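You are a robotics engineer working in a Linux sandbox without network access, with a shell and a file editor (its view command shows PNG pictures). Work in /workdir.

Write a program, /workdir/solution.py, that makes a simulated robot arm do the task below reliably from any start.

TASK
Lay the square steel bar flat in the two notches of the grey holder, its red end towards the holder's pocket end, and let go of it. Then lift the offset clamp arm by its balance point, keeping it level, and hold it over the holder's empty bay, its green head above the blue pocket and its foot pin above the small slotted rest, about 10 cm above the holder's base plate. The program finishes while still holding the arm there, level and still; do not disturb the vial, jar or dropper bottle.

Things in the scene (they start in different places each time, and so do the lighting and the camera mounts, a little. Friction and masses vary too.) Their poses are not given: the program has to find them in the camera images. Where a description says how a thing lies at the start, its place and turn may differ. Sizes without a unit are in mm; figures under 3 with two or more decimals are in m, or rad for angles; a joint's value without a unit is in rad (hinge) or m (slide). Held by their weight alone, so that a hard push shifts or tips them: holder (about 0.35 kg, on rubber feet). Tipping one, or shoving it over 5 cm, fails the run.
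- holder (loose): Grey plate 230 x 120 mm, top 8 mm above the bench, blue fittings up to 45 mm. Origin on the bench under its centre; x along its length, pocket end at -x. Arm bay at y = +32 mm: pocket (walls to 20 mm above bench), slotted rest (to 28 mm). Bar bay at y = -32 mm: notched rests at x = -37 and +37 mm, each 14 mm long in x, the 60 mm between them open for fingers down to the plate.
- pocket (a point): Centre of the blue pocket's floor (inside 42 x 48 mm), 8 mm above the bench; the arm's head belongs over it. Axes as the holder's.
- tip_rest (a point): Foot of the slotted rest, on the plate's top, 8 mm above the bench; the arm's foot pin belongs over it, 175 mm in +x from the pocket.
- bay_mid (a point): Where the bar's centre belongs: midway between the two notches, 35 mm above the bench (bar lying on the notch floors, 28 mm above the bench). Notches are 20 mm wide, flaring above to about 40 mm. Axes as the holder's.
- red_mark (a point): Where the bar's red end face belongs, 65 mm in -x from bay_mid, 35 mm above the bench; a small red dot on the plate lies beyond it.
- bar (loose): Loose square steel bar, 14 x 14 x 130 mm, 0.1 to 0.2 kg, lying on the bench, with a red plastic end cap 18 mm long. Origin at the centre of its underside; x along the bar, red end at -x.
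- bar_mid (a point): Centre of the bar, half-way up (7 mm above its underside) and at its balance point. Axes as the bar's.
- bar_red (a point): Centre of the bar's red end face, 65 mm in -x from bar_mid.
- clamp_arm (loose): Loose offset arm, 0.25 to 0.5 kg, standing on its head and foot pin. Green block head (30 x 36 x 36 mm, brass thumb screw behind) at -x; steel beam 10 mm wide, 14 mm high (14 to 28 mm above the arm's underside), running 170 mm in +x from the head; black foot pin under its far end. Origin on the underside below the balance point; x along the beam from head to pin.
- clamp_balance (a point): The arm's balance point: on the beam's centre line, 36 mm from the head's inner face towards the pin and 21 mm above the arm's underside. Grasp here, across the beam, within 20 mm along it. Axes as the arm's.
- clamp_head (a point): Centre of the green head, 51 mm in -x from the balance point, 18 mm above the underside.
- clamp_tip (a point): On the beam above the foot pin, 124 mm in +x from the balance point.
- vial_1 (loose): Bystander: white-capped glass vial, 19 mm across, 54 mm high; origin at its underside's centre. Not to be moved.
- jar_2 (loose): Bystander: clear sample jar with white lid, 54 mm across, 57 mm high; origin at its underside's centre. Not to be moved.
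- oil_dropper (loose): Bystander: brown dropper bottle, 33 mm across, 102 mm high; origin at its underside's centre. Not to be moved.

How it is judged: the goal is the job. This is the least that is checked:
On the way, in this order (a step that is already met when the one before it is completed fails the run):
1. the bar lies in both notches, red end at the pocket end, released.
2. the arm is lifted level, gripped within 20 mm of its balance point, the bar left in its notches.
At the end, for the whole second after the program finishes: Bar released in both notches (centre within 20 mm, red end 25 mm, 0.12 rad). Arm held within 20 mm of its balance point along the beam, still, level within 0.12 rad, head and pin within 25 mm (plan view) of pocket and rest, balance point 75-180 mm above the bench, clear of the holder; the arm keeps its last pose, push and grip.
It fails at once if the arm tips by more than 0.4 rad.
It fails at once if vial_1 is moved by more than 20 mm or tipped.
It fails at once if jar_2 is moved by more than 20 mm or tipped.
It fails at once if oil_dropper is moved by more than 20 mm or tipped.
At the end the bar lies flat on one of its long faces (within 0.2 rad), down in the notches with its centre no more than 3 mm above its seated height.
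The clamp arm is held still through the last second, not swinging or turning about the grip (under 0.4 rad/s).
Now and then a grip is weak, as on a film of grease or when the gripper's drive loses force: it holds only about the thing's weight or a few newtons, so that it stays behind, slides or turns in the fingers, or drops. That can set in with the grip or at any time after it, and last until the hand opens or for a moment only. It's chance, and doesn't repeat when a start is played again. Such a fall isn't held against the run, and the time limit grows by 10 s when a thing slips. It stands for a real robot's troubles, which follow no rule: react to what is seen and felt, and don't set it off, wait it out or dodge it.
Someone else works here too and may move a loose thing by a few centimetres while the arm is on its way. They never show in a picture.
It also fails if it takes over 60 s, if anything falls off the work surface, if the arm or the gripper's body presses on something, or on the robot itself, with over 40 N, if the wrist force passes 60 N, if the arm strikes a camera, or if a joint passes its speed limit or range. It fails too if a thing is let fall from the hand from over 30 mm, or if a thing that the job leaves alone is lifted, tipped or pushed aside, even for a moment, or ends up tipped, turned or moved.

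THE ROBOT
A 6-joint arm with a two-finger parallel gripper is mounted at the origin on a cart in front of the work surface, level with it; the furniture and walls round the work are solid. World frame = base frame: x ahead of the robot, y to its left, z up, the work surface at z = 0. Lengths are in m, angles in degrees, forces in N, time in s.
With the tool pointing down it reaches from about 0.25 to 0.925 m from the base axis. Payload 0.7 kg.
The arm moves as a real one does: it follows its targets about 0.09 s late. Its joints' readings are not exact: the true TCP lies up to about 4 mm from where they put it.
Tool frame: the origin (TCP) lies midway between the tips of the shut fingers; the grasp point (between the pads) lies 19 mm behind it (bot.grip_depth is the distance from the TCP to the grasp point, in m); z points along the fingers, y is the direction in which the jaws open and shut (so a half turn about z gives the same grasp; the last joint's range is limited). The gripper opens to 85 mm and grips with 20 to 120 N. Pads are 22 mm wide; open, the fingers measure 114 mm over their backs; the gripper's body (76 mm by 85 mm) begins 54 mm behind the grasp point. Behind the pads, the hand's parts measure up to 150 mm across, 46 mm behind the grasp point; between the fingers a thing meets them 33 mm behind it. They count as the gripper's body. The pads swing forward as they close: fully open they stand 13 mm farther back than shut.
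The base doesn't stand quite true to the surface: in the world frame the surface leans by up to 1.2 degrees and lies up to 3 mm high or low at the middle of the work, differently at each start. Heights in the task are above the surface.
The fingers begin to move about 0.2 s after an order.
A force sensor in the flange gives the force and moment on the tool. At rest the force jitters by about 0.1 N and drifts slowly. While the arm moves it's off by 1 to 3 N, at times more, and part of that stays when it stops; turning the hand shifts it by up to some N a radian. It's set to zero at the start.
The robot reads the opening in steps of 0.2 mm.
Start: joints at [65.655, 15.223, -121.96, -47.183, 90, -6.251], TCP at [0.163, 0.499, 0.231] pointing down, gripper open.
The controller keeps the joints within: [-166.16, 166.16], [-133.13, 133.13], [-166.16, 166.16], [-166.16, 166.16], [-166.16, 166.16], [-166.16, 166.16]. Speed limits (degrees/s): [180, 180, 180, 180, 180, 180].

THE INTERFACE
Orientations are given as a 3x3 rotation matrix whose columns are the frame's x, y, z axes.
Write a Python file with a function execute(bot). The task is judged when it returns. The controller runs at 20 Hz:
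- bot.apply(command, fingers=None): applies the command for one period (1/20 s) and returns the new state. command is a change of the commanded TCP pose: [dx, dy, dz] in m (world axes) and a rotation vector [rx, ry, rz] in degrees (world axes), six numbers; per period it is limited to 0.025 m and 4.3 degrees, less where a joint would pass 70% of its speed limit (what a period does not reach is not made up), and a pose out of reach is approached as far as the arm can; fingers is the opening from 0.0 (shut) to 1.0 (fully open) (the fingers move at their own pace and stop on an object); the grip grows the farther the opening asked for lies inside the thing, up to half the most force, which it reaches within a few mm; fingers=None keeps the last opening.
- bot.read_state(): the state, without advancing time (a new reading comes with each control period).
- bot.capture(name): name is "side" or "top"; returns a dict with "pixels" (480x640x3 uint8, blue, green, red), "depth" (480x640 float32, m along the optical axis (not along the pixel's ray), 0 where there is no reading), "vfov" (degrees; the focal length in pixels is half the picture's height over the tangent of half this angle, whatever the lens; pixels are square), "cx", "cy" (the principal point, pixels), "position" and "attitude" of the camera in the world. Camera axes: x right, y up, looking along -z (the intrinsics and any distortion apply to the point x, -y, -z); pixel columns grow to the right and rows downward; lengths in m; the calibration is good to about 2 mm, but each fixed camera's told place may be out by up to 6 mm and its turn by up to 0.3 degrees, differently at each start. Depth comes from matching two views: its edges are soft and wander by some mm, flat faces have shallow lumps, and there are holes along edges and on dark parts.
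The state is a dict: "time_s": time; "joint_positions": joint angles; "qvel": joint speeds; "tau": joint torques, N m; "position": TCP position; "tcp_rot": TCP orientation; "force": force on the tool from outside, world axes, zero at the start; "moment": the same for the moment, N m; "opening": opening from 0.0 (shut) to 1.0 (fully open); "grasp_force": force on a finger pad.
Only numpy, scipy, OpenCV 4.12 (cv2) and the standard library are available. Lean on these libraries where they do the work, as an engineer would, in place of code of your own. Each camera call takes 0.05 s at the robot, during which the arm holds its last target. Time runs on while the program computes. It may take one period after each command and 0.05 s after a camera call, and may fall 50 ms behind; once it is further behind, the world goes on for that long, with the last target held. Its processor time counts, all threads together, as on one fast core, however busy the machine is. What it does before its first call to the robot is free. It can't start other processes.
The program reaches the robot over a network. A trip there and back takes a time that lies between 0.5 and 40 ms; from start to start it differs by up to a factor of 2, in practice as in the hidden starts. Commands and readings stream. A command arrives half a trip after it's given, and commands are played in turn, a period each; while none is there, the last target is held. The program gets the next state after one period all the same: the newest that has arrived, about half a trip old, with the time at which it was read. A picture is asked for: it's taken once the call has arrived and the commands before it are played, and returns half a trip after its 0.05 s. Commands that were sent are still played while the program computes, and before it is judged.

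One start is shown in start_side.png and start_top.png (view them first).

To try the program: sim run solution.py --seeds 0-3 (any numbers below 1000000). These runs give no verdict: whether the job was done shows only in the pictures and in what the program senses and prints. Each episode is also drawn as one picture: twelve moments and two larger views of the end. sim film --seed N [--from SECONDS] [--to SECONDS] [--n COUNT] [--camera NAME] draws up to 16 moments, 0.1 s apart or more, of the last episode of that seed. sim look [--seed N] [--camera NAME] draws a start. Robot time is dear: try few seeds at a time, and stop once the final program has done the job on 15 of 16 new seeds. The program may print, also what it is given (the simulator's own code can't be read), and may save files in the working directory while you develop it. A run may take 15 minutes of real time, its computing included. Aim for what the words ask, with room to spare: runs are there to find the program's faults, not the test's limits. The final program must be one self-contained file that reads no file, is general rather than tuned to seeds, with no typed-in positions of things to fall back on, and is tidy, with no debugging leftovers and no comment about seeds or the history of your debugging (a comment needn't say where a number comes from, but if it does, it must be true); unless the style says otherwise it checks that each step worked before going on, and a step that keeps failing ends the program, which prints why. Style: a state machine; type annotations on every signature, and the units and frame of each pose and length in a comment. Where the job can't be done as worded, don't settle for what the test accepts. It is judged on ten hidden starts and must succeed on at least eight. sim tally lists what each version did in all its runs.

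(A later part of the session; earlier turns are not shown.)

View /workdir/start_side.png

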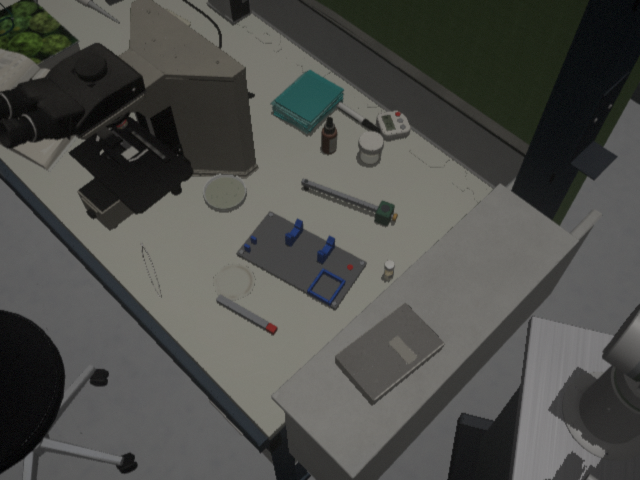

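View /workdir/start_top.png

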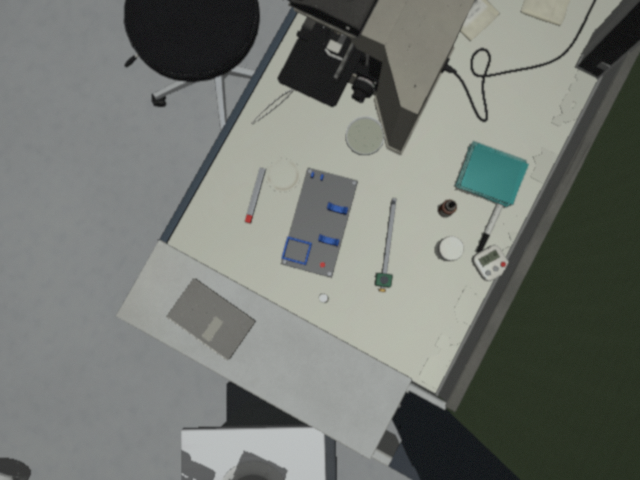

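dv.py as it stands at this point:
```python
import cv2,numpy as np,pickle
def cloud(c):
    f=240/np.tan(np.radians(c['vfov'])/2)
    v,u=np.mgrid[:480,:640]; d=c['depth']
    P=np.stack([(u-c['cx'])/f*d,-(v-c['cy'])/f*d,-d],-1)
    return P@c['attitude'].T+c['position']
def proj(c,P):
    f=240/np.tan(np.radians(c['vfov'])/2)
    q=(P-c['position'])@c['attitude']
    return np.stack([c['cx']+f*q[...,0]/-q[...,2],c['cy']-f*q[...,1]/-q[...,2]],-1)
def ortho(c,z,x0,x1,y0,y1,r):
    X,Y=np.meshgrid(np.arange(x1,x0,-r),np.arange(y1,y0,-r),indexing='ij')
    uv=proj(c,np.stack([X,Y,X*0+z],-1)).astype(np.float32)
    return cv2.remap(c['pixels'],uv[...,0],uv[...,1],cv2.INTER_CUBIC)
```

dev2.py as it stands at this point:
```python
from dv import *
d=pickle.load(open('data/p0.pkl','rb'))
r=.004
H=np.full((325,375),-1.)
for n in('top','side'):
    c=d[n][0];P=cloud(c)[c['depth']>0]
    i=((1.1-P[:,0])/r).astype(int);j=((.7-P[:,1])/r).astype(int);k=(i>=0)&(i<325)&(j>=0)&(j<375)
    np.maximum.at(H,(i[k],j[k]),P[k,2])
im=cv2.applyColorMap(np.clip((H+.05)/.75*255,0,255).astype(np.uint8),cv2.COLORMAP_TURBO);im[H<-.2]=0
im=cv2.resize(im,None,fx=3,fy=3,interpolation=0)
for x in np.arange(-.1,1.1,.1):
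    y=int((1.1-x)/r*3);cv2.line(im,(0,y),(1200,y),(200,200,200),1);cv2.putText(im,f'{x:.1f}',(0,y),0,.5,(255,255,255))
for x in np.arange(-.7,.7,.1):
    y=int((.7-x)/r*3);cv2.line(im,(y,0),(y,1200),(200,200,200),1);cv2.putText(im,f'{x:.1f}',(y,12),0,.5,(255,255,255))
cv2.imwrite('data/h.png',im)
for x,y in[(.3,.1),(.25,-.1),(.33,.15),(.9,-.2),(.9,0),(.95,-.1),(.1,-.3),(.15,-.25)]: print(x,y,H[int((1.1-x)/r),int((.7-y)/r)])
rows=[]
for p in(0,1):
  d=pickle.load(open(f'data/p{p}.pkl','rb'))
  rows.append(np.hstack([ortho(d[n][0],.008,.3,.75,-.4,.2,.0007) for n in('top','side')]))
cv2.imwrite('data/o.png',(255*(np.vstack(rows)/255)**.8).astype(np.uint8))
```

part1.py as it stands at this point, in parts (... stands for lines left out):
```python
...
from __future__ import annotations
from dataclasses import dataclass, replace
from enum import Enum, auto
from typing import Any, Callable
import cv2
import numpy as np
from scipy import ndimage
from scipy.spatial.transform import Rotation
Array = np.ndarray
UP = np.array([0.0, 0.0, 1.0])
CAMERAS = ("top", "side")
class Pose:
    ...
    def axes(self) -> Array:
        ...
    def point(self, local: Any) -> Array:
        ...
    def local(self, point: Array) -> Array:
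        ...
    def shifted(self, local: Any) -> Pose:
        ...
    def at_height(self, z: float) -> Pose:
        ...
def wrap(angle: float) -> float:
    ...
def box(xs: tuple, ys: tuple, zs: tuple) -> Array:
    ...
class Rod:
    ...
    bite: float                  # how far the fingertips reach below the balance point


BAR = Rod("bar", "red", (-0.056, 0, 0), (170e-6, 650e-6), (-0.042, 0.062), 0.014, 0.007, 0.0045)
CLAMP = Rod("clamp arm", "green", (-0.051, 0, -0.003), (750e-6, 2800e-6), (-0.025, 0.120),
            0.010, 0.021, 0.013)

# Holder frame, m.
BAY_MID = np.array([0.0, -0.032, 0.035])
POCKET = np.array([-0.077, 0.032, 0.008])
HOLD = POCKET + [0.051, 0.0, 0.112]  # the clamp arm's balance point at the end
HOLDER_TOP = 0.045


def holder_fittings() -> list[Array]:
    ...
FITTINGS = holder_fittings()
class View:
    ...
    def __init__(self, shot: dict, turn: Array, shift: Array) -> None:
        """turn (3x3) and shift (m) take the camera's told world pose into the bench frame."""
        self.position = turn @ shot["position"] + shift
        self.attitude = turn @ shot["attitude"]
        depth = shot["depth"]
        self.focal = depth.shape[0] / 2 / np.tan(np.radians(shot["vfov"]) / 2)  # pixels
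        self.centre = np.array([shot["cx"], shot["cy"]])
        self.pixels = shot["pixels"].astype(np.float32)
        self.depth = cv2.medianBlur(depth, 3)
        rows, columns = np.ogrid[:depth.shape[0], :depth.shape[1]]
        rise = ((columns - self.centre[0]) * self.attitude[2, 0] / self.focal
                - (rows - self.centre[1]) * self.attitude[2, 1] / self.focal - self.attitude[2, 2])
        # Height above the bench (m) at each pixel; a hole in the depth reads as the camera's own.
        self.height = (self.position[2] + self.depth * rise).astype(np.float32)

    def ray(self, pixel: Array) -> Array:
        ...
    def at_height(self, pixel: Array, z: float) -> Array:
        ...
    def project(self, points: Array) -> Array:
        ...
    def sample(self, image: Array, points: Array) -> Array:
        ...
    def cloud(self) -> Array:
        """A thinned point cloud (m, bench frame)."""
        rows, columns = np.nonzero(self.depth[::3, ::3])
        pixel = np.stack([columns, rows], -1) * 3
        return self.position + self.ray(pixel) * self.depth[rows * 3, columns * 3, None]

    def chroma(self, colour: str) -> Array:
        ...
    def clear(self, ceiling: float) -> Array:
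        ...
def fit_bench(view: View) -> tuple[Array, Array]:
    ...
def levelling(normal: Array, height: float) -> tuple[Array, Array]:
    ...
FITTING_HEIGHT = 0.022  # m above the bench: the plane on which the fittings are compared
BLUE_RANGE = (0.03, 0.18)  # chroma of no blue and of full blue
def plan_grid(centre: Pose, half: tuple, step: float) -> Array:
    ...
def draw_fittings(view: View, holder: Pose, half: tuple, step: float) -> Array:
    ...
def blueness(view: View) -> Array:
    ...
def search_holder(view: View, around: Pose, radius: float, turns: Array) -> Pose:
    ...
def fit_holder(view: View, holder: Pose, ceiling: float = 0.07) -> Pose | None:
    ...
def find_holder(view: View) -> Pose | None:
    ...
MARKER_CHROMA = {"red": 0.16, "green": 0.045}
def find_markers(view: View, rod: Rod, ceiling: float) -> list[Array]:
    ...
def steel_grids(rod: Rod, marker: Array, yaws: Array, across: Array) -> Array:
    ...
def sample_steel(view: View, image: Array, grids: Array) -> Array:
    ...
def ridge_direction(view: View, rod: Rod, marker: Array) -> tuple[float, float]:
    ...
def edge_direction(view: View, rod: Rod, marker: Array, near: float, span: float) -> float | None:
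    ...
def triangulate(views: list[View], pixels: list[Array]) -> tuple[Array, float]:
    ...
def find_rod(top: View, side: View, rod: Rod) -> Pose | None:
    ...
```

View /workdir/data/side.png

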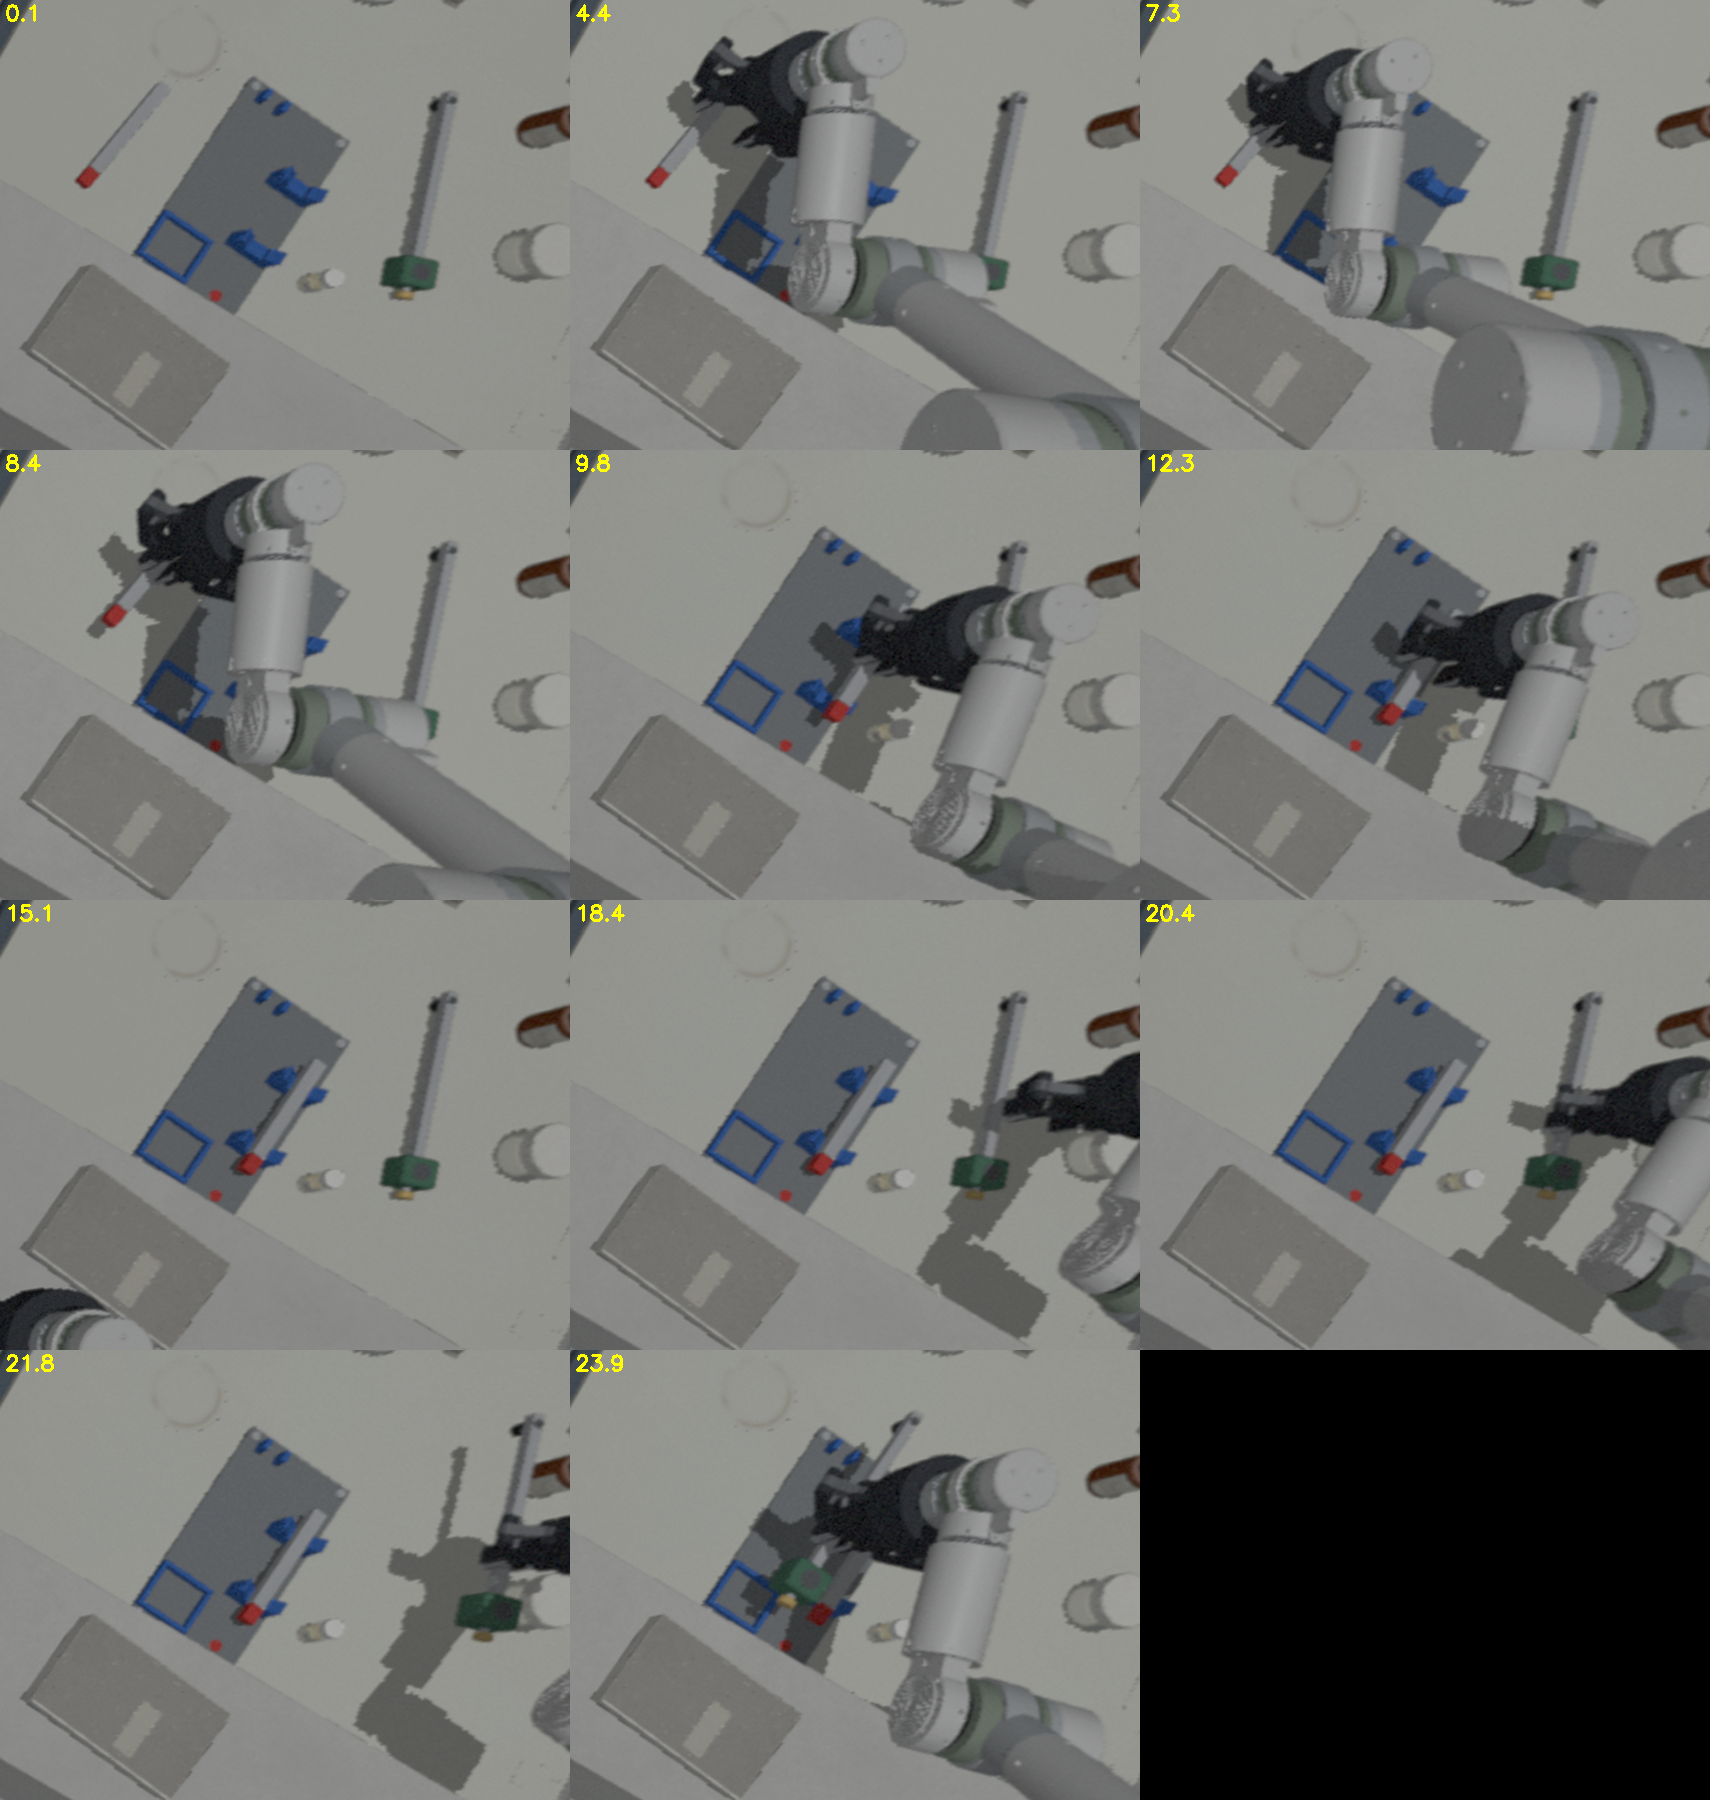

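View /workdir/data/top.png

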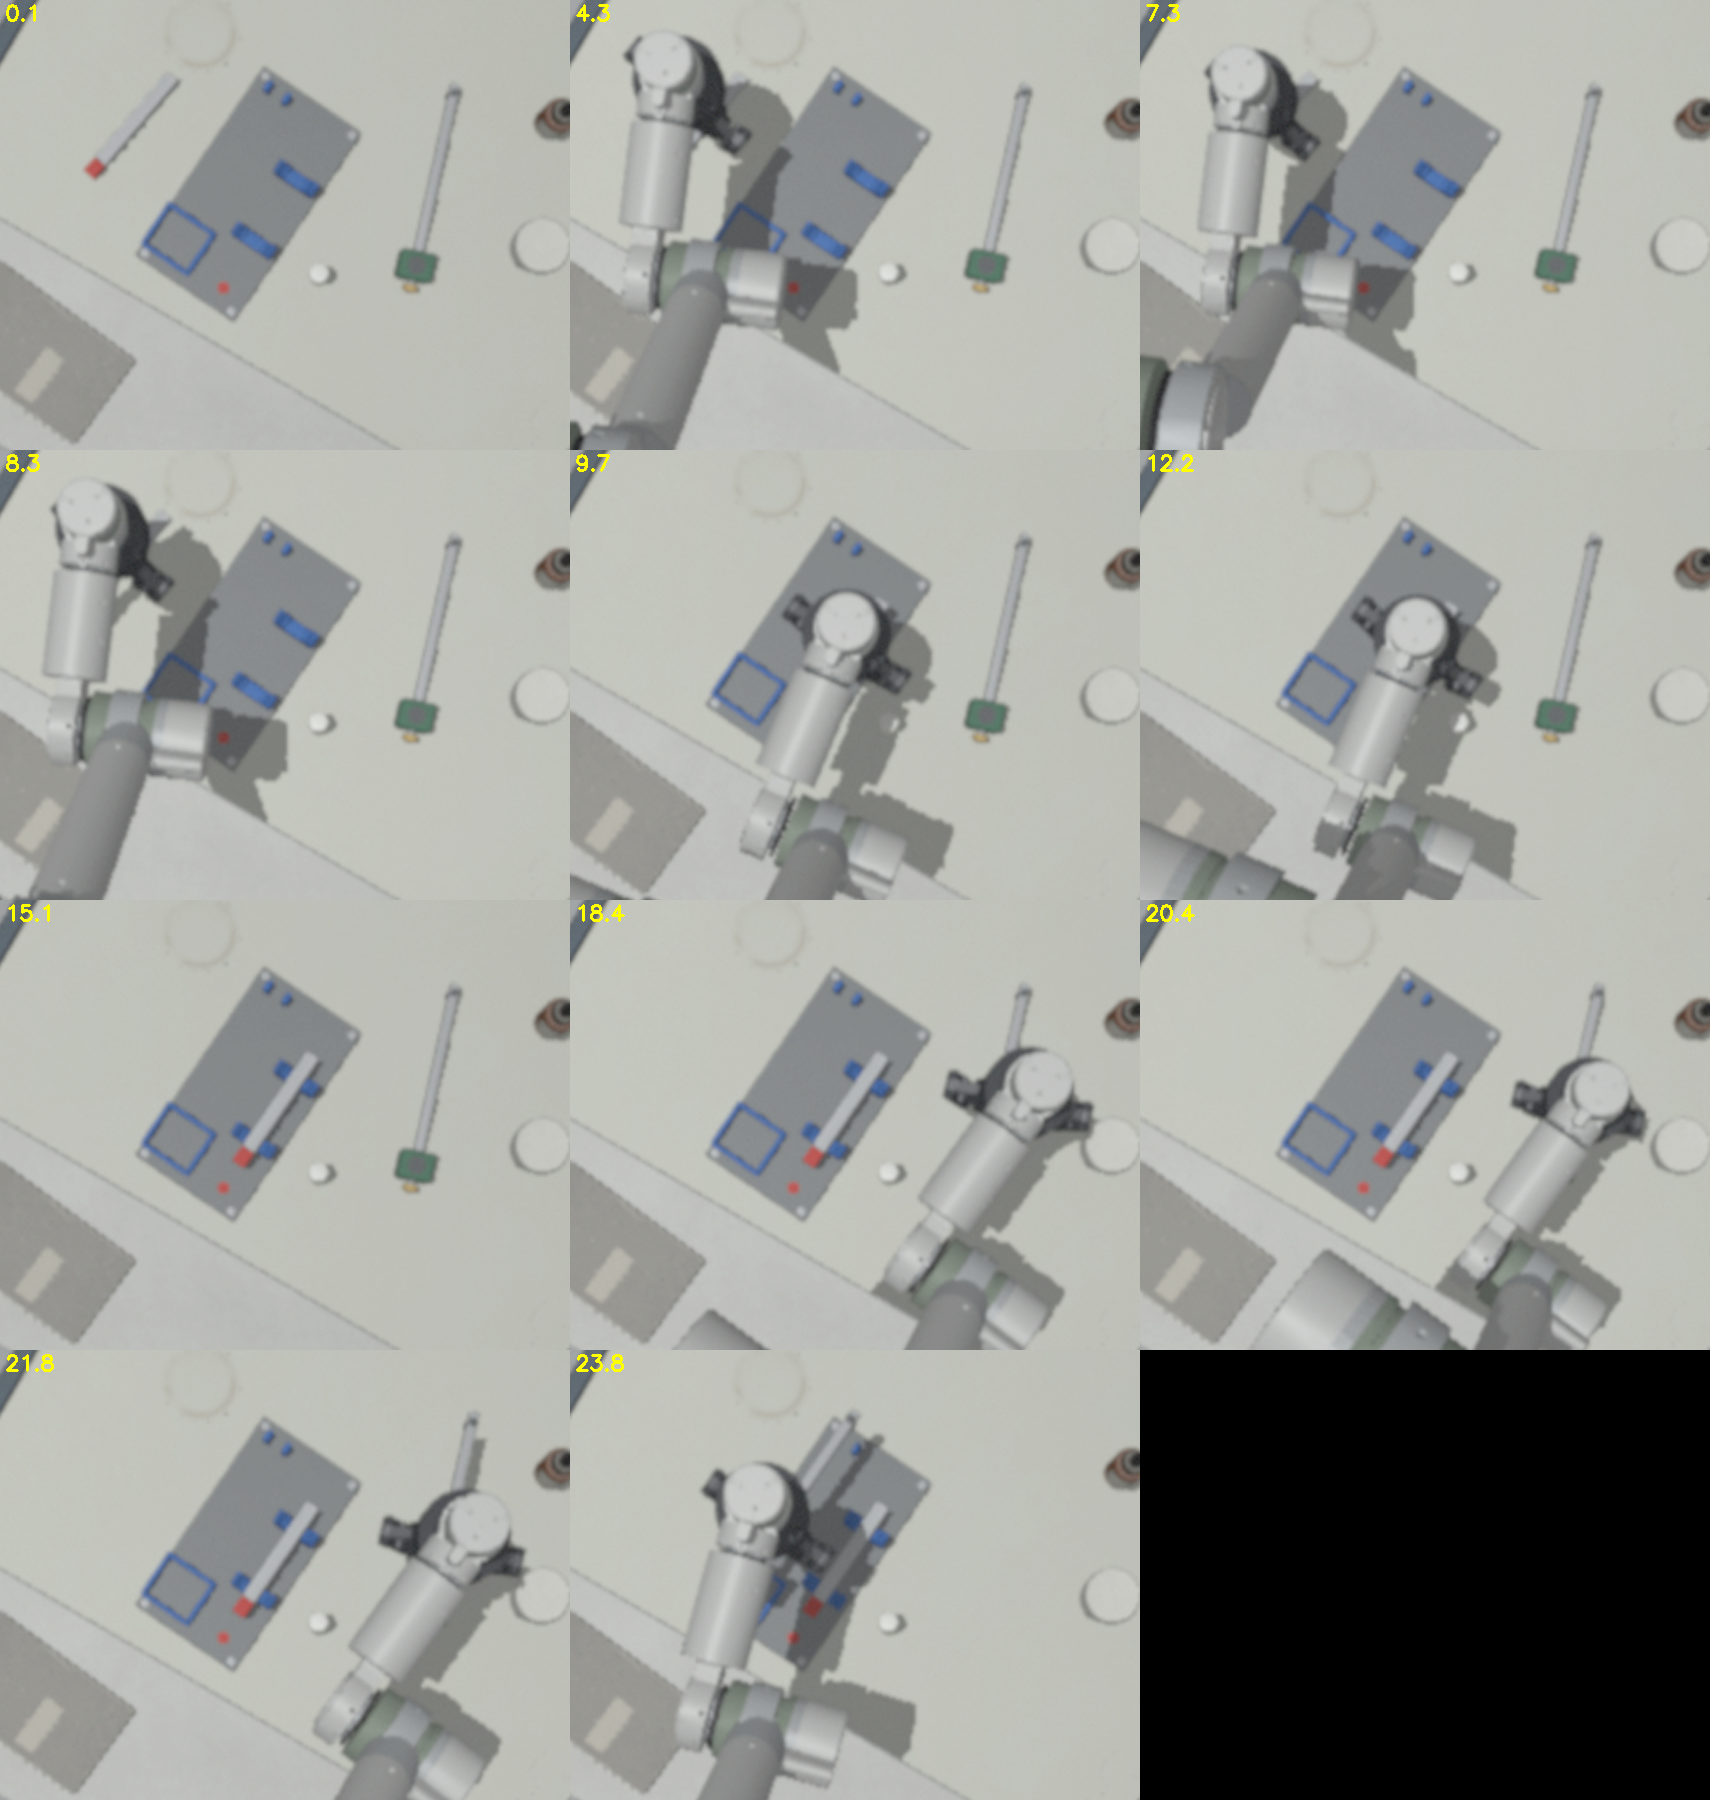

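```bash
cd /workdir; cat > dev5.py <<'E'
from dv import *
np.set_printoptions(precision=4,suppress=True,linewidth=200)
log,shots=pickle.load(open('data/r0.pkl','rb'))
q=np.radians([s['joint_positions'] for _,_,s in log]);p=np.array([s['position'] for _,_,s in log]);Z=np.array([s['tcp_rot'][:,2] for _,_,s in log])
r=p[:,0]*np.cos(q[:,0])+p[:,1]*np.sin(q[:,0]);l=-p[:,0]*np.sin(q[:,0])+p[:,1]*np.cos(q[:,0])
print('lat',l.mean(),l.std());print(np.degrees(q[::40]))
for s3 in(1,-1):
    A=np.c_[np.sin(q[:,1]),np.cos(q[:,1]),np.sin(q[:,1]+s3*q[:,2]),np.cos(q[:,1]+s3*q[:,2]),np.ones(len(q))]
    for y in(r,p[:,2]):
        x,res=np.linalg.lstsq(A,y,rcond=None)[:2];print(s3,x,np.sqrt(res/len(q)))
# heights seen
for i in (4,16):
  n,s,c=shots[i];P=cloud(c);print(n,s['position'],s['joint_positions'])
  a=np.radians(s['joint_positions'][0]);R=np.array([[np.cos(a),np.sin(a),0],[-np.sin(a),np.cos(a),0],[0,0,1]])
  pts=np.vstack([cloud(shots[j][2])[shots[j][2]['depth']>0] for j in(i,i+1)]);Q=(pts-s['position']*[1,1,0])@R.T
  Q=Q[(abs(Q[:,1])<.15)&(Q[:,0]>-.7)&(Q[:,0]<.1)&(Q[:,2]>-.02)&(Q[:,2]<.8)]
  im=np.zeros((820,800,3),np.uint8)
  col=cv2.applyColorMap(((Q[:,1]+.15)/.3*255).astype(np.uint8)[None],cv2.COLORMAP_TURBO)[0]
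  im[(799-Q[:,2]*1000).astype(int).clip(0,819),((Q[:,0]+.7)*1000).astype(int)]=col
  for z in range(0,800,50): cv2.line(im,(0,799-z),(800,799-z),(70,70,70));cv2.putText(im,str(z),(0,799-z),0,.4,(255,255,255))
  cv2.imwrite(f'data/k{i}.png',im)
cv2.imwrite('data/o.png',np.hstack([cv2.imread(f'data/k{i}.png') for i in(4,16)]))
E
python3 dev5.py
```

View /workdir/data/o.png

```text
lat 0.0590804848941893 0.0005217992659395356
[[  65.6554   15.253  -121.9865  -47.1624   90.0004   -6.251 ]
 [   8.5995   11.0325 -122.9939  -44.2048   90.4025   17.0478]
 [  -6.581    43.1635 -113.2229  -66.2087   90.6035   34.1817]
 [  -6.3481   49.9583 -113.1489  -72.9053   90.6038   34.2403]
 [  -7.0803   41.1585 -113.6396  -64.7069   90.6141   32.8826]
 [ -22.1816   42.5307 -124.5054  -76.741    90.5387   11.8564]
 [ -22.1281   29.5865 -122.5975  -61.09     90.5389   11.8924]
 [  22.366    -0.9832 -140.2545  -49.3782   90.5407   56.2795]
 [ -33.0186   19.0726 -112.3562  -41.0818   90.6139  -18.7703]
 [ -35.5339   46.196  -114.96    -70.6964   90.4801  -22.8586]
 [ -35.4211   41.21   -114.8055  -65.4871   90.4572  -22.8395]
 [ -18.4153   32.9471 -122.7699  -65.4581   90.5612   12.5311]]
1 [-0.0101  0.3629  0.0059  0.3     0.2619] [0.0034]
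1 [-0.541   0.2612 -0.1921  0.19   -0.0051] [0.0031]
-1 [ 0.4569 -0.0079  0.3435  0.0047  0.1788] [0.0009]
-1 [-0.0029  0.4547 -0.0003  0.3474  0.0478] [0.0007]
top [ 0.6224 -0.0094  0.0081] [  -6.3482   49.7074 -113.1505  -72.7677   90.6121   34.2402]
top [ 0.5302 -0.3049  0.0091] [ -35.4211   49.0758 -114.8573  -73.4919   90.4573  -22.8394]
```

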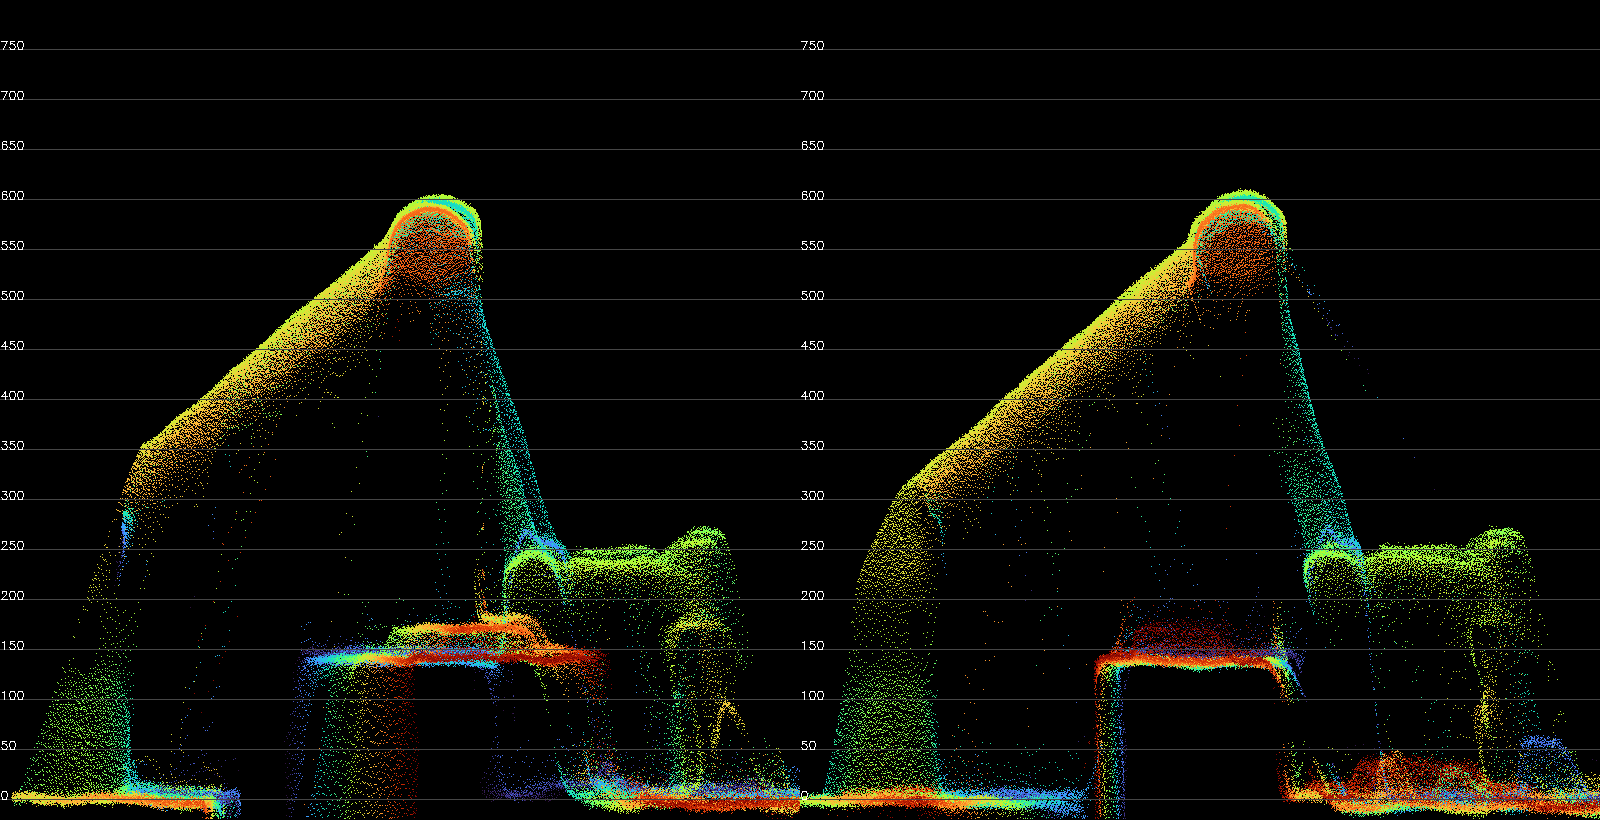

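```bash
cd /workdir; cat >> part1.py <<'E'


def marker_offset(view: View, rod: Rod, pose: Pose) -> Array | None:
    """Where a rod's marker appears, relative to where it should (m, rod frame); None if unseen."""
    marker = pose.point(rod.marker)
    offsets = [(view.at_height(pixel, marker[2]) - marker) @ pose.axes
               for pixel in find_markers(view, rod, marker[2] + 0.045)]
    return min((o for o in offsets if np.linalg.norm(o) < 0.08), key=np.linalg.norm, default=None)


def steel_likeness(before: View, now: View, rod: Rod, pose: Pose) -> float:
    """-1..1: how alike the steel's edges are in two pictures from one camera."""
    grid = plan_grid(pose.shifted([np.mean(rod.steel), 0, 0]), (np.ptp(rod.steel) / 2, 0.014), 0.002)
    ceiling = grid[..., 2].max() + 0.04
    seen = (before.sample(before.clear(ceiling), grid) * now.sample(now.clear(ceiling), grid))[1:] > 0.99
    first, second = (np.tanh(np.diff(np.log(view.sample(view.pixels, grid).sum(axis=2) + 30), axis=0)
                             / 0.1)[seen] for view in (before, now))
    return float(first @ second / (np.linalg.norm(first) * np.linalg.norm(second) + 1e-9))
E
cat > dev6.py <<'E'
import part1
from part1 import *
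import pickle,time
np.set_printoptions(precision=4,suppress=True)
log,shots=pickle.load(open('data/r0.pkl','rb'))
L={n:levelling(*fit_bench(View(c,np.eye(3),np.zeros(3)))) for n,s,c in shots[:2]}
V=[View(c,*L[n]) for n,s,c in shots]
H=find_holder(V[0]);Hs=fit_holder(V[1],search_holder(V[1],H,.03,[0]))
for v in V[1::2]: v.position+=H.position-Hs.position
ecc=cv2.findTransformECC
def e(*a):
    r=ecc(*a);e.m=r[0];return r
cv2.findTransformECC=e
for v,(n,s,c) in zip(V,shots):
    e.m=0;t=time.time();h=fit_holder(v,H);t=time.time()-t
    h2=fit_holder(v,search_holder(v,Pose(H.position+[.02,-.025,0],H.yaw+.12),.05,np.radians(np.arange(-20,21,5))))
    print(n,round(s['time_s'],1),round(e.m,2),*[None if x is None else (H.local(x.position)*1000,round(np.degrees(x.yaw-H.yaw),1)) for x in(h,h2)],round(t,3))
B=find_rod(V[0],V[1],BAR);C=find_rod(V[0],V[1],CLAMP)
print(find_rod(V[12],V[13],BAR),H.point(BAY_MID),wrap(H.yaw),find_rod(V[12],V[13],CLAMP),C)
for rod,p,i in((BAR,B,3),(BAR,B,5),(CLAMP,C,15),(CLAMP,C,17)):
    print(rod.name,marker_offset(V[i],rod,p),steel_likeness(V[1],V[i],rod,p),edge_direction(V[i],rod,p.point(rod.marker),p.yaw,.2)-p.yaw)
    for d in([0,.003,0],[0,.006,0],[0,.012,0],[0,-.012,0],[0,.02,0],[.03,0,0]):
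        o=p.axes@d;V[i].position+=o;print('    ',d,round(steel_likeness(V[1],V[i],rod,p),2));V[i].position-=o
for rod,p,i in((BAR,Pose(H.point(BAY_MID),H.yaw).at_height(.0635),9),(CLAMP,C.at_height(.1235),19),(CLAMP,H.shifted(HOLD),21)):
    print(marker_offset(V[i],rod,p),edge_direction(V[i],rod,p.point(rod.marker),p.yaw,.3),p.yaw,edge_direction(V[i-1],rod,p.point(rod.marker),p.yaw,.3))
E
python3 dev6.py
```

```text
top 0.1 0.98 (array([0.0007, 0.0001, 0.    ]), np.float64(-0.0)) (array([-0.0056, -0.0013,  0.    ]), np.float64(-0.0)) 0.016
side 0.1 0.99 (array([ 0.09, -0.04,  0.  ]), np.float64(0.1)) (array([-0.0008, -0.0098,  0.    ]), np.float64(0.1)) 0.019
top 4.3 0.98 (array([0.1119, 0.0194, 0.    ]), np.float64(-0.1)) (array([0.1133, 0.0104, 0.    ]), np.float64(-0.0)) 0.016
side 4.4 0.99 (array([-0.1243, -0.1995,  0.    ]), np.float64(0.0)) (array([-0.2754,  0.0406,  0.    ]), np.float64(0.2)) 0.017
top 7.3 0.98 (array([0.1289, 0.0519, 0.    ]), np.float64(-0.1)) (array([0.1298, 0.0534, 0.    ]), np.float64(-0.1)) 0.017
side 7.3 0.99 (array([-0.1596,  0.2815,  0.    ]), np.float64(0.0)) (array([-0.1698,  0.2534,  0.    ]), np.float64(-0.0)) 0.018
top 8.3 0.98 (array([ 0.1107, -0.0224,  0.    ]), np.float64(-0.1)) (array([ 0.1172, -0.0089,  0.    ]), np.float64(-0.0)) 0.017
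side 8.4 0.99 (array([ 0.1652, -0.2297,  0.    ]), np.float64(-0.1)) (array([-0.2093,  0.0516,  0.    ]), np.float64(0.1)) 0.021
top 9.7 0.98 (array([-0.0787,  0.0564,  0.    ]), np.float64(-0.0)) (array([-0.0793,  0.0749,  0.    ]), np.float64(-0.0)) 0.018
side 9.8 0.93 (array([0.155, 0.123, 0.   ]), np.float64(0.1)) (array([0.0122, 0.1428, 0.    ]), np.float64(0.1)) 0.021
top 12.2 0.98 (array([-0.1073,  0.0563,  0.    ]), np.float64(-0.1)) (array([-0.086 ,  0.0746,  0.    ]), np.float64(-0.0)) 0.018
side 12.3 0.91 (array([ 0.1748, -0.1271,  0.    ]), np.float64(0.0)) (array([ 0.1824, -0.1136,  0.    ]), np.float64(0.0)) 0.02
top 15.1 0.86 (array([0.0086, 0.0042, 0.    ]), np.float64(0.0)) (array([-0.0092,  0.0025,  0.    ]), np.float64(0.0)) 0.016
side 15.1 0.87 (array([ 0.1469, -0.0285,  0.    ]), np.float64(0.1)) (array([ 0.0599, -0.0096,  0.    ]), np.float64(0.1)) 0.02
top 18.4 0.86 (array([ 0.0187, -0.0116,  0.    ]), np.float64(0.0)) (array([-0.0151, -0.0123,  0.    ]), np.float64(0.0)) 0.018
side 18.4 0.87 (array([ 0.2341, -0.0675,  0.    ]), np.float64(0.1)) (array([ 0.1198, -0.0283,  0.    ]), np.float64(0.1)) 0.021
top 20.4 0.86 (array([0.0113, 0.01  , 0.    ]), np.float64(0.0)) (array([-0.0049,  0.011 ,  0.    ]), np.float64(0.0)) 0.017
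side 20.4 0.87 (array([ 0.1911, -0.0486,  0.    ]), np.float64(0.1)) (array([ 0.0893, -0.0153,  0.    ]), np.float64(0.1)) 0.022
top 21.8 0.86 (array([-0.0084, -0.0043,  0.    ]), np.float64(0.0)) (array([-0.0157, -0.0135,  0.    ]), np.float64(-0.0)) 0.018
side 21.8 0.87 (array([ 0.1913, -0.0464,  0.    ]), np.float64(0.1)) (array([ 0.0783, -0.0133,  0.    ]), np.float64(0.1)) 0.021
top 23.8 0.8 (array([-0.2803, -0.4072,  0.    ]), np.float64(0.1)) (array([-0.2794, -0.4096,  0.    ]), np.float64(0.1)) 0.024
side 23.9 0.91 (array([-0.1997, -0.2555,  0.    ]), np.float64(0.0)) (array([-0.1833, -0.2572,  0.    ]), np.float64(0.0)) 0.021
Pose(position=array([ 0.5375, -0.1554,  0.0357]), yaw=np.float64(-0.6125122517784971), pitch=0.0) [ 0.5392 -0.1549  0.035 ] -0.5938021339675537 Pose(position=array([ 0.5339, -0.3062,  0.021 ]), yaw=np.float64(-0.21981317007977283), pitch=0.0) Pose(position=array([ 0.5337, -0.3061,  0.021 ]), yaw=np.float64(-0.21981317007977283), pitch=0.0)
bar [-0.0005 -0.0003  0.    ] 0.7157750129699707 0.00943951023931977
     [0, 0.003, 0] -0.15
     [0, 0.006, 0] -0.26
     [0, 0.012, 0] 0.27
     [0, -0.012, 0] 0.22
     [0, 0.02, 0] -0.21
     [0.03, 0, 0] 0.63
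bar [-0.0004  0.0013  0.    ] 0.20948736369609833 -0.06037365984045351
     [0, 0.003, 0] -0.07
     [0, 0.006, 0] -0.07
     [0, 0.012, 0] 0.09
     [0, -0.012, 0] -0.0
     [0, 0.02, 0] -0.18
     [0.03, 0, 0] 0.41
clamp arm [0.0004 0.     0.    ] 0.8349125981330872 0.044346095279206466
     [0, 0.003, 0] 0.52
     [0, 0.006, 0] 0.06
     [0, 0.012, 0] 0.08
     [0, -0.012, 0] -0.27
     [0, 0.02, 0] -0.07
     [0.03, 0, 0] 0.48
clamp arm None 0.4037396013736725 0.018166156499291486
     [0, 0.003, 0] 0.76
     [0, 0.006, 0] 0.72
     [0, 0.012, 0] 0.2
     [0, -0.012, 0] -0.42
     [0, 0.02, 0] 0.14
     [0.03, 0, 0] 0.18
None None 5.689383173212033 None
None None -0.21981317007977283 None
None None 5.689383173212033 None
```

```bash
cd /workdir; cat >> dev6.py <<'E'
T=[]
for i,z in((5,.007),(9,.0635),(15,.018),(17,.018),(19,.12),(21,.12),(20,.12),(13,.035)):
    v=V[i];c=np.round(v.project(np.append(shots[i][1]['position'][:2],z) if i!=13 else H.position)).astype(int);sl=np.s_[c[1]-70:c[1]+70,c[0]-70:c[0]+70]
    h=cv2.applyColorMap(np.clip((v.height-z+.06)/.18*255,0,255).astype(np.uint8),cv2.COLORMAP_TURBO);h[v.depth==0]=0
    T.append(np.hstack([255*(v.pixels[sl]/255)**.7,h[sl]]))
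cv2.imwrite('data/o.png',cv2.resize(np.vstack([np.hstack(T[i:i+2]) for i in range(0,8,2)]).astype(np.uint8),None,fx=3,fy=3,interpolation=0))
E
python3 dev6.py >/dev/null
```

View /workdir/data/o.png

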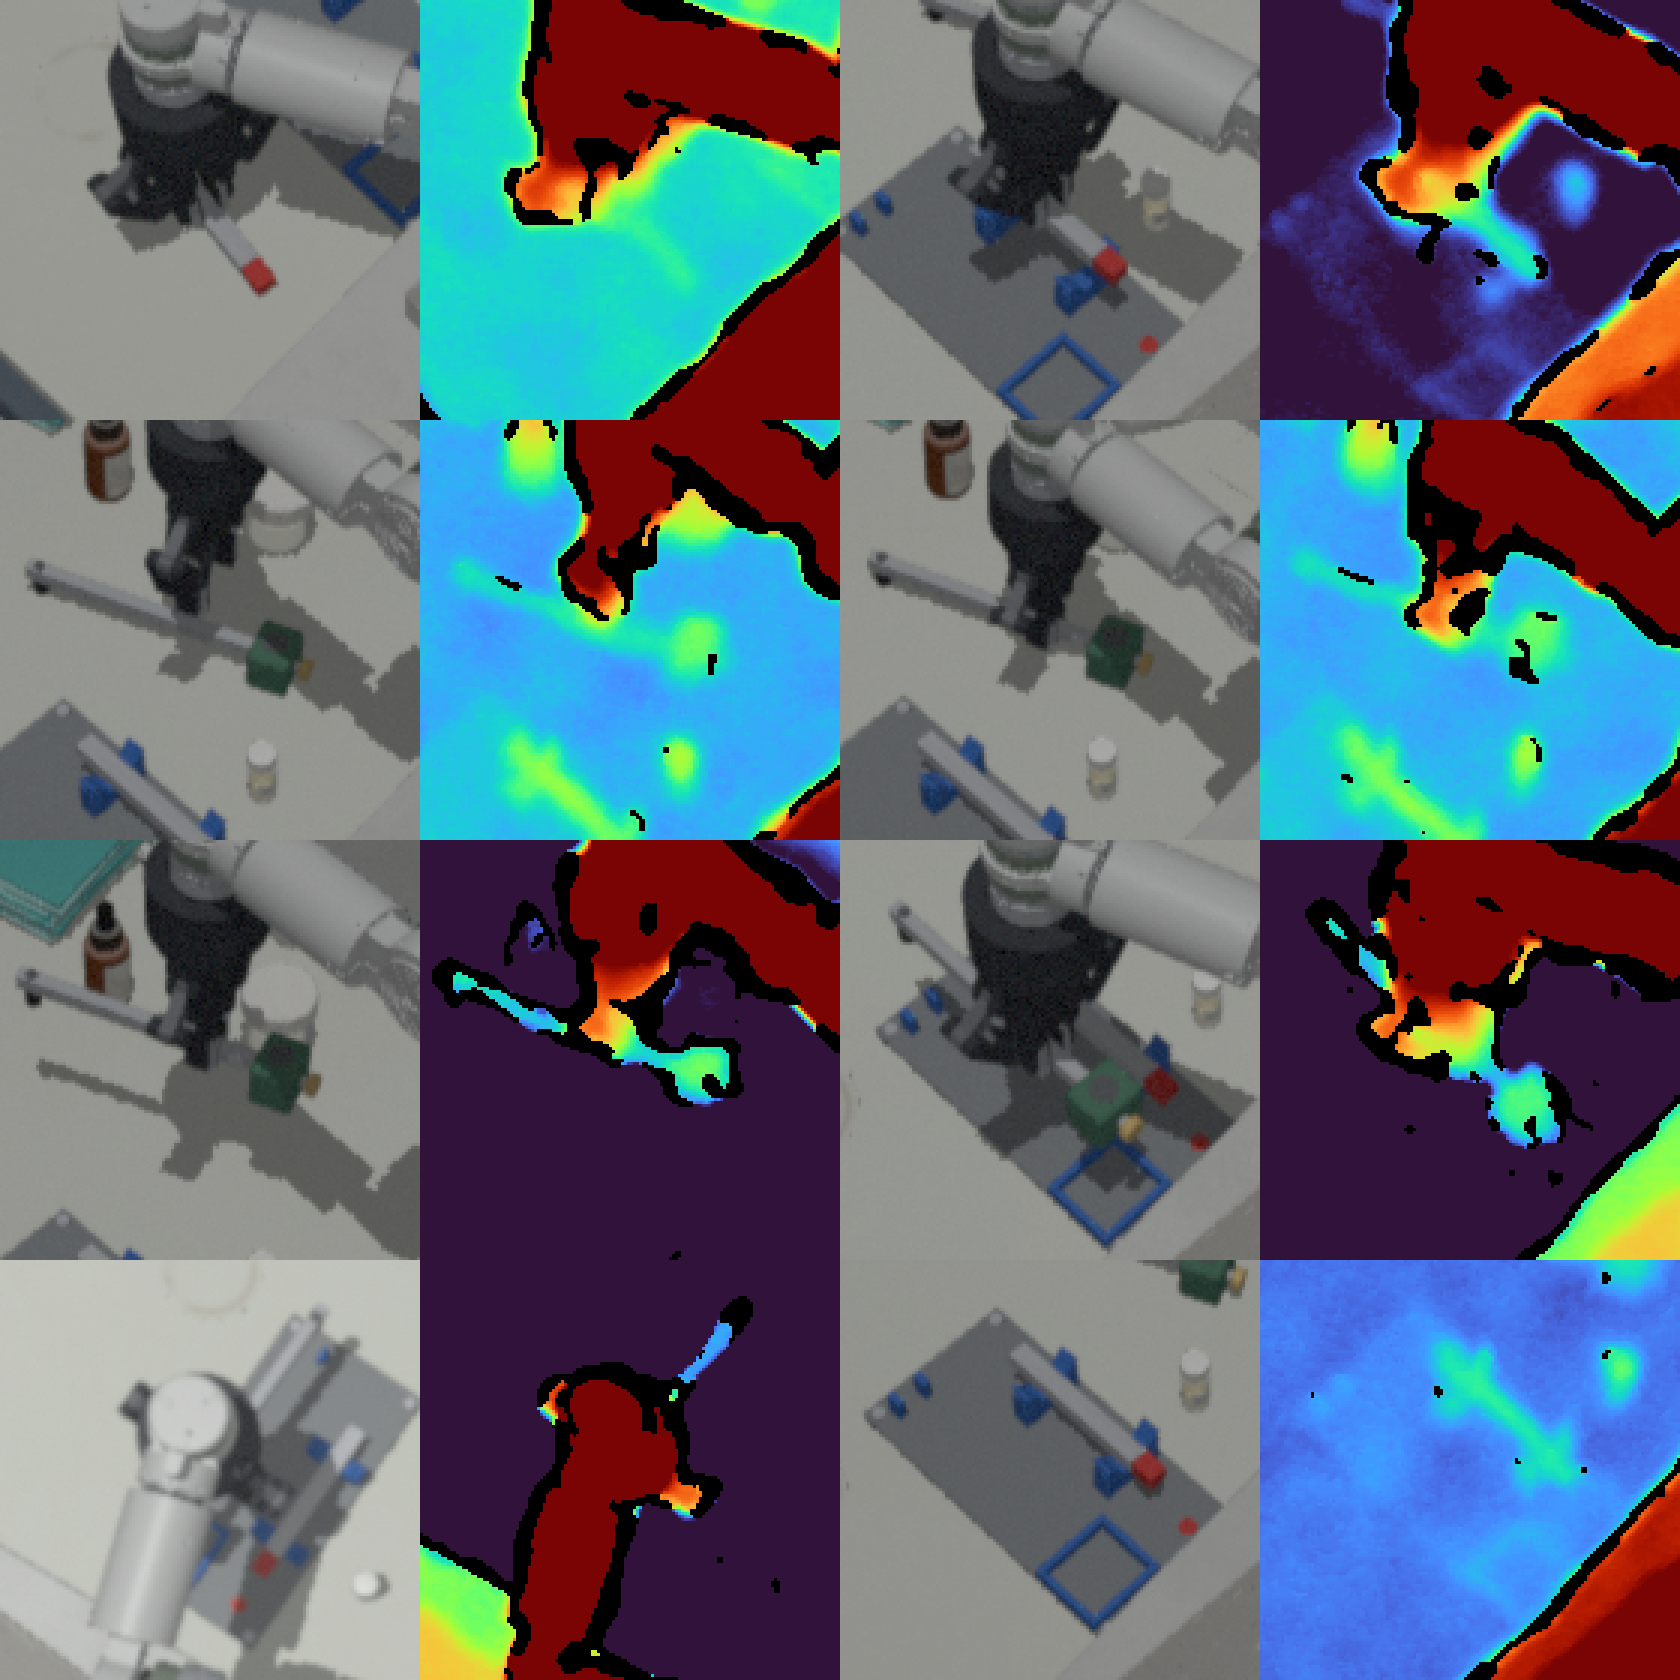

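```bash
cd /workdir; python3 - <<'E'
s=open('part1.py').read()
s=s.replace('''        self.depth = cv2.medianBlur(depth, 3)
''','''        self.measured = depth > 0
        nearest = cv2.distanceTransformWithLabels((~self.measured).astype(np.uint8), cv2.DIST_L2, 3,
                                                  labelType=cv2.DIST_LABEL_PIXEL)[1]
        self.depth = cv2.medianBlur(depth[self.measured][nearest - 1], 3)  # holes filled
''')
s=s.replace('''        # Height above the bench (m) at each pixel; a hole in the depth reads as the camera's own.
        self.height = (self.position[2] + self.depth * rise).astype(np.float32)''','''        self.height = (self.position[2] + self.depth * rise).astype(np.float32)  # m above the bench''')
s=s.replace("np.nonzero(self.depth[::3, ::3])","np.nonzero(self.measured[::3, ::3])")
s+='''

def tail_offset(view: View, pose: Pose) -> float | None:
    """How far to its left (m) the raised clamp arm's far end appears; None if it is hidden."""
    step = 0.002
    grid = plan_grid(pose.shifted([TAIL, 0, 0]), (0.024, 0.036), step)
    above = view.sample(view.height, grid) - grid[..., 2]
    raised = above > -0.04
    widths = raised.sum(axis=0) * step
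    usable = (above.max(axis=0) < 0.03) & (widths > 0.004) & (widths < 0.032) & ~raised[0] & ~raised[-1]
    if usable.sum() < 5:
        return None
    return float(np.mean(pose.local(grid[:, usable][raised[:, usable]])[:, 1]))
'''
s=s.replace("# Holder frame, m.","TAIL = 0.106  # m along the clamp arm from its balance point: where its level is sighted\n\n# Holder frame, m.")
open('part1.py','w').write(s)
E
cat >> dev6.py <<'E'
for p,i in((C.at_height(.1235),19),(H.shifted(HOLD),21)):
    print(tail_offset(V[i],p),tail_offset(V[i-1],p))
E
python3 dev6.py | tail -33
```

```text
bar [-0.0004 -0.0003  0.    ] 0.7130459547042847 0.00943951023931977
     [0, 0.003, 0] -0.14
     [0, 0.006, 0] -0.26
     [0, 0.012, 0] 0.27
     [0, -0.012, 0] 0.22
     [0, 0.02, 0] -0.21
     [0.03, 0, 0] 0.63
bar [-0.0004  0.0013  0.    ] 0.21141572296619415 -0.06037365984045351
     [0, 0.003, 0] -0.07
     [0, 0.006, 0] -0.07
     [0, 0.012, 0] 0.09
     [0, -0.012, 0] 0.02
     [0, 0.02, 0] -0.17
     [0.03, 0, 0] 0.41
clamp arm [0.0005 0.     0.    ] 0.8287326693534851 0.044346095279206466
     [0, 0.003, 0] 0.5
     [0, 0.006, 0] 0.06
     [0, 0.012, 0] 0.1
     [0, -0.012, 0] -0.27
     [0, 0.02, 0] -0.08
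     [0.03, 0, 0] 0.48
clamp arm [ 0.0017 -0.002   0.    ] 0.37897685170173645 0.018166156499291486
     [0, 0.003, 0] 0.68
     [0, 0.006, 0] 0.61
     [0, 0.012, 0] 0.13
     [0, -0.012, 0] -0.41
     [0, 0.02, 0] 0.18
     [0.03, 0, 0] 0.18
[-0.0008 -0.0007  0.    ] 5.729738097519376 5.689398893380481 None
[ 0.0024 -0.001   0.    ] -0.23183384350070804 -0.21981317007977283 None
[ 0.0047 -0.0007  0.    ] None 5.689398893380481 5.721011451259405
-0.003917525773195867 -0.003592920353982291
-0.002000000000000022 -0.00020833333333335462
```

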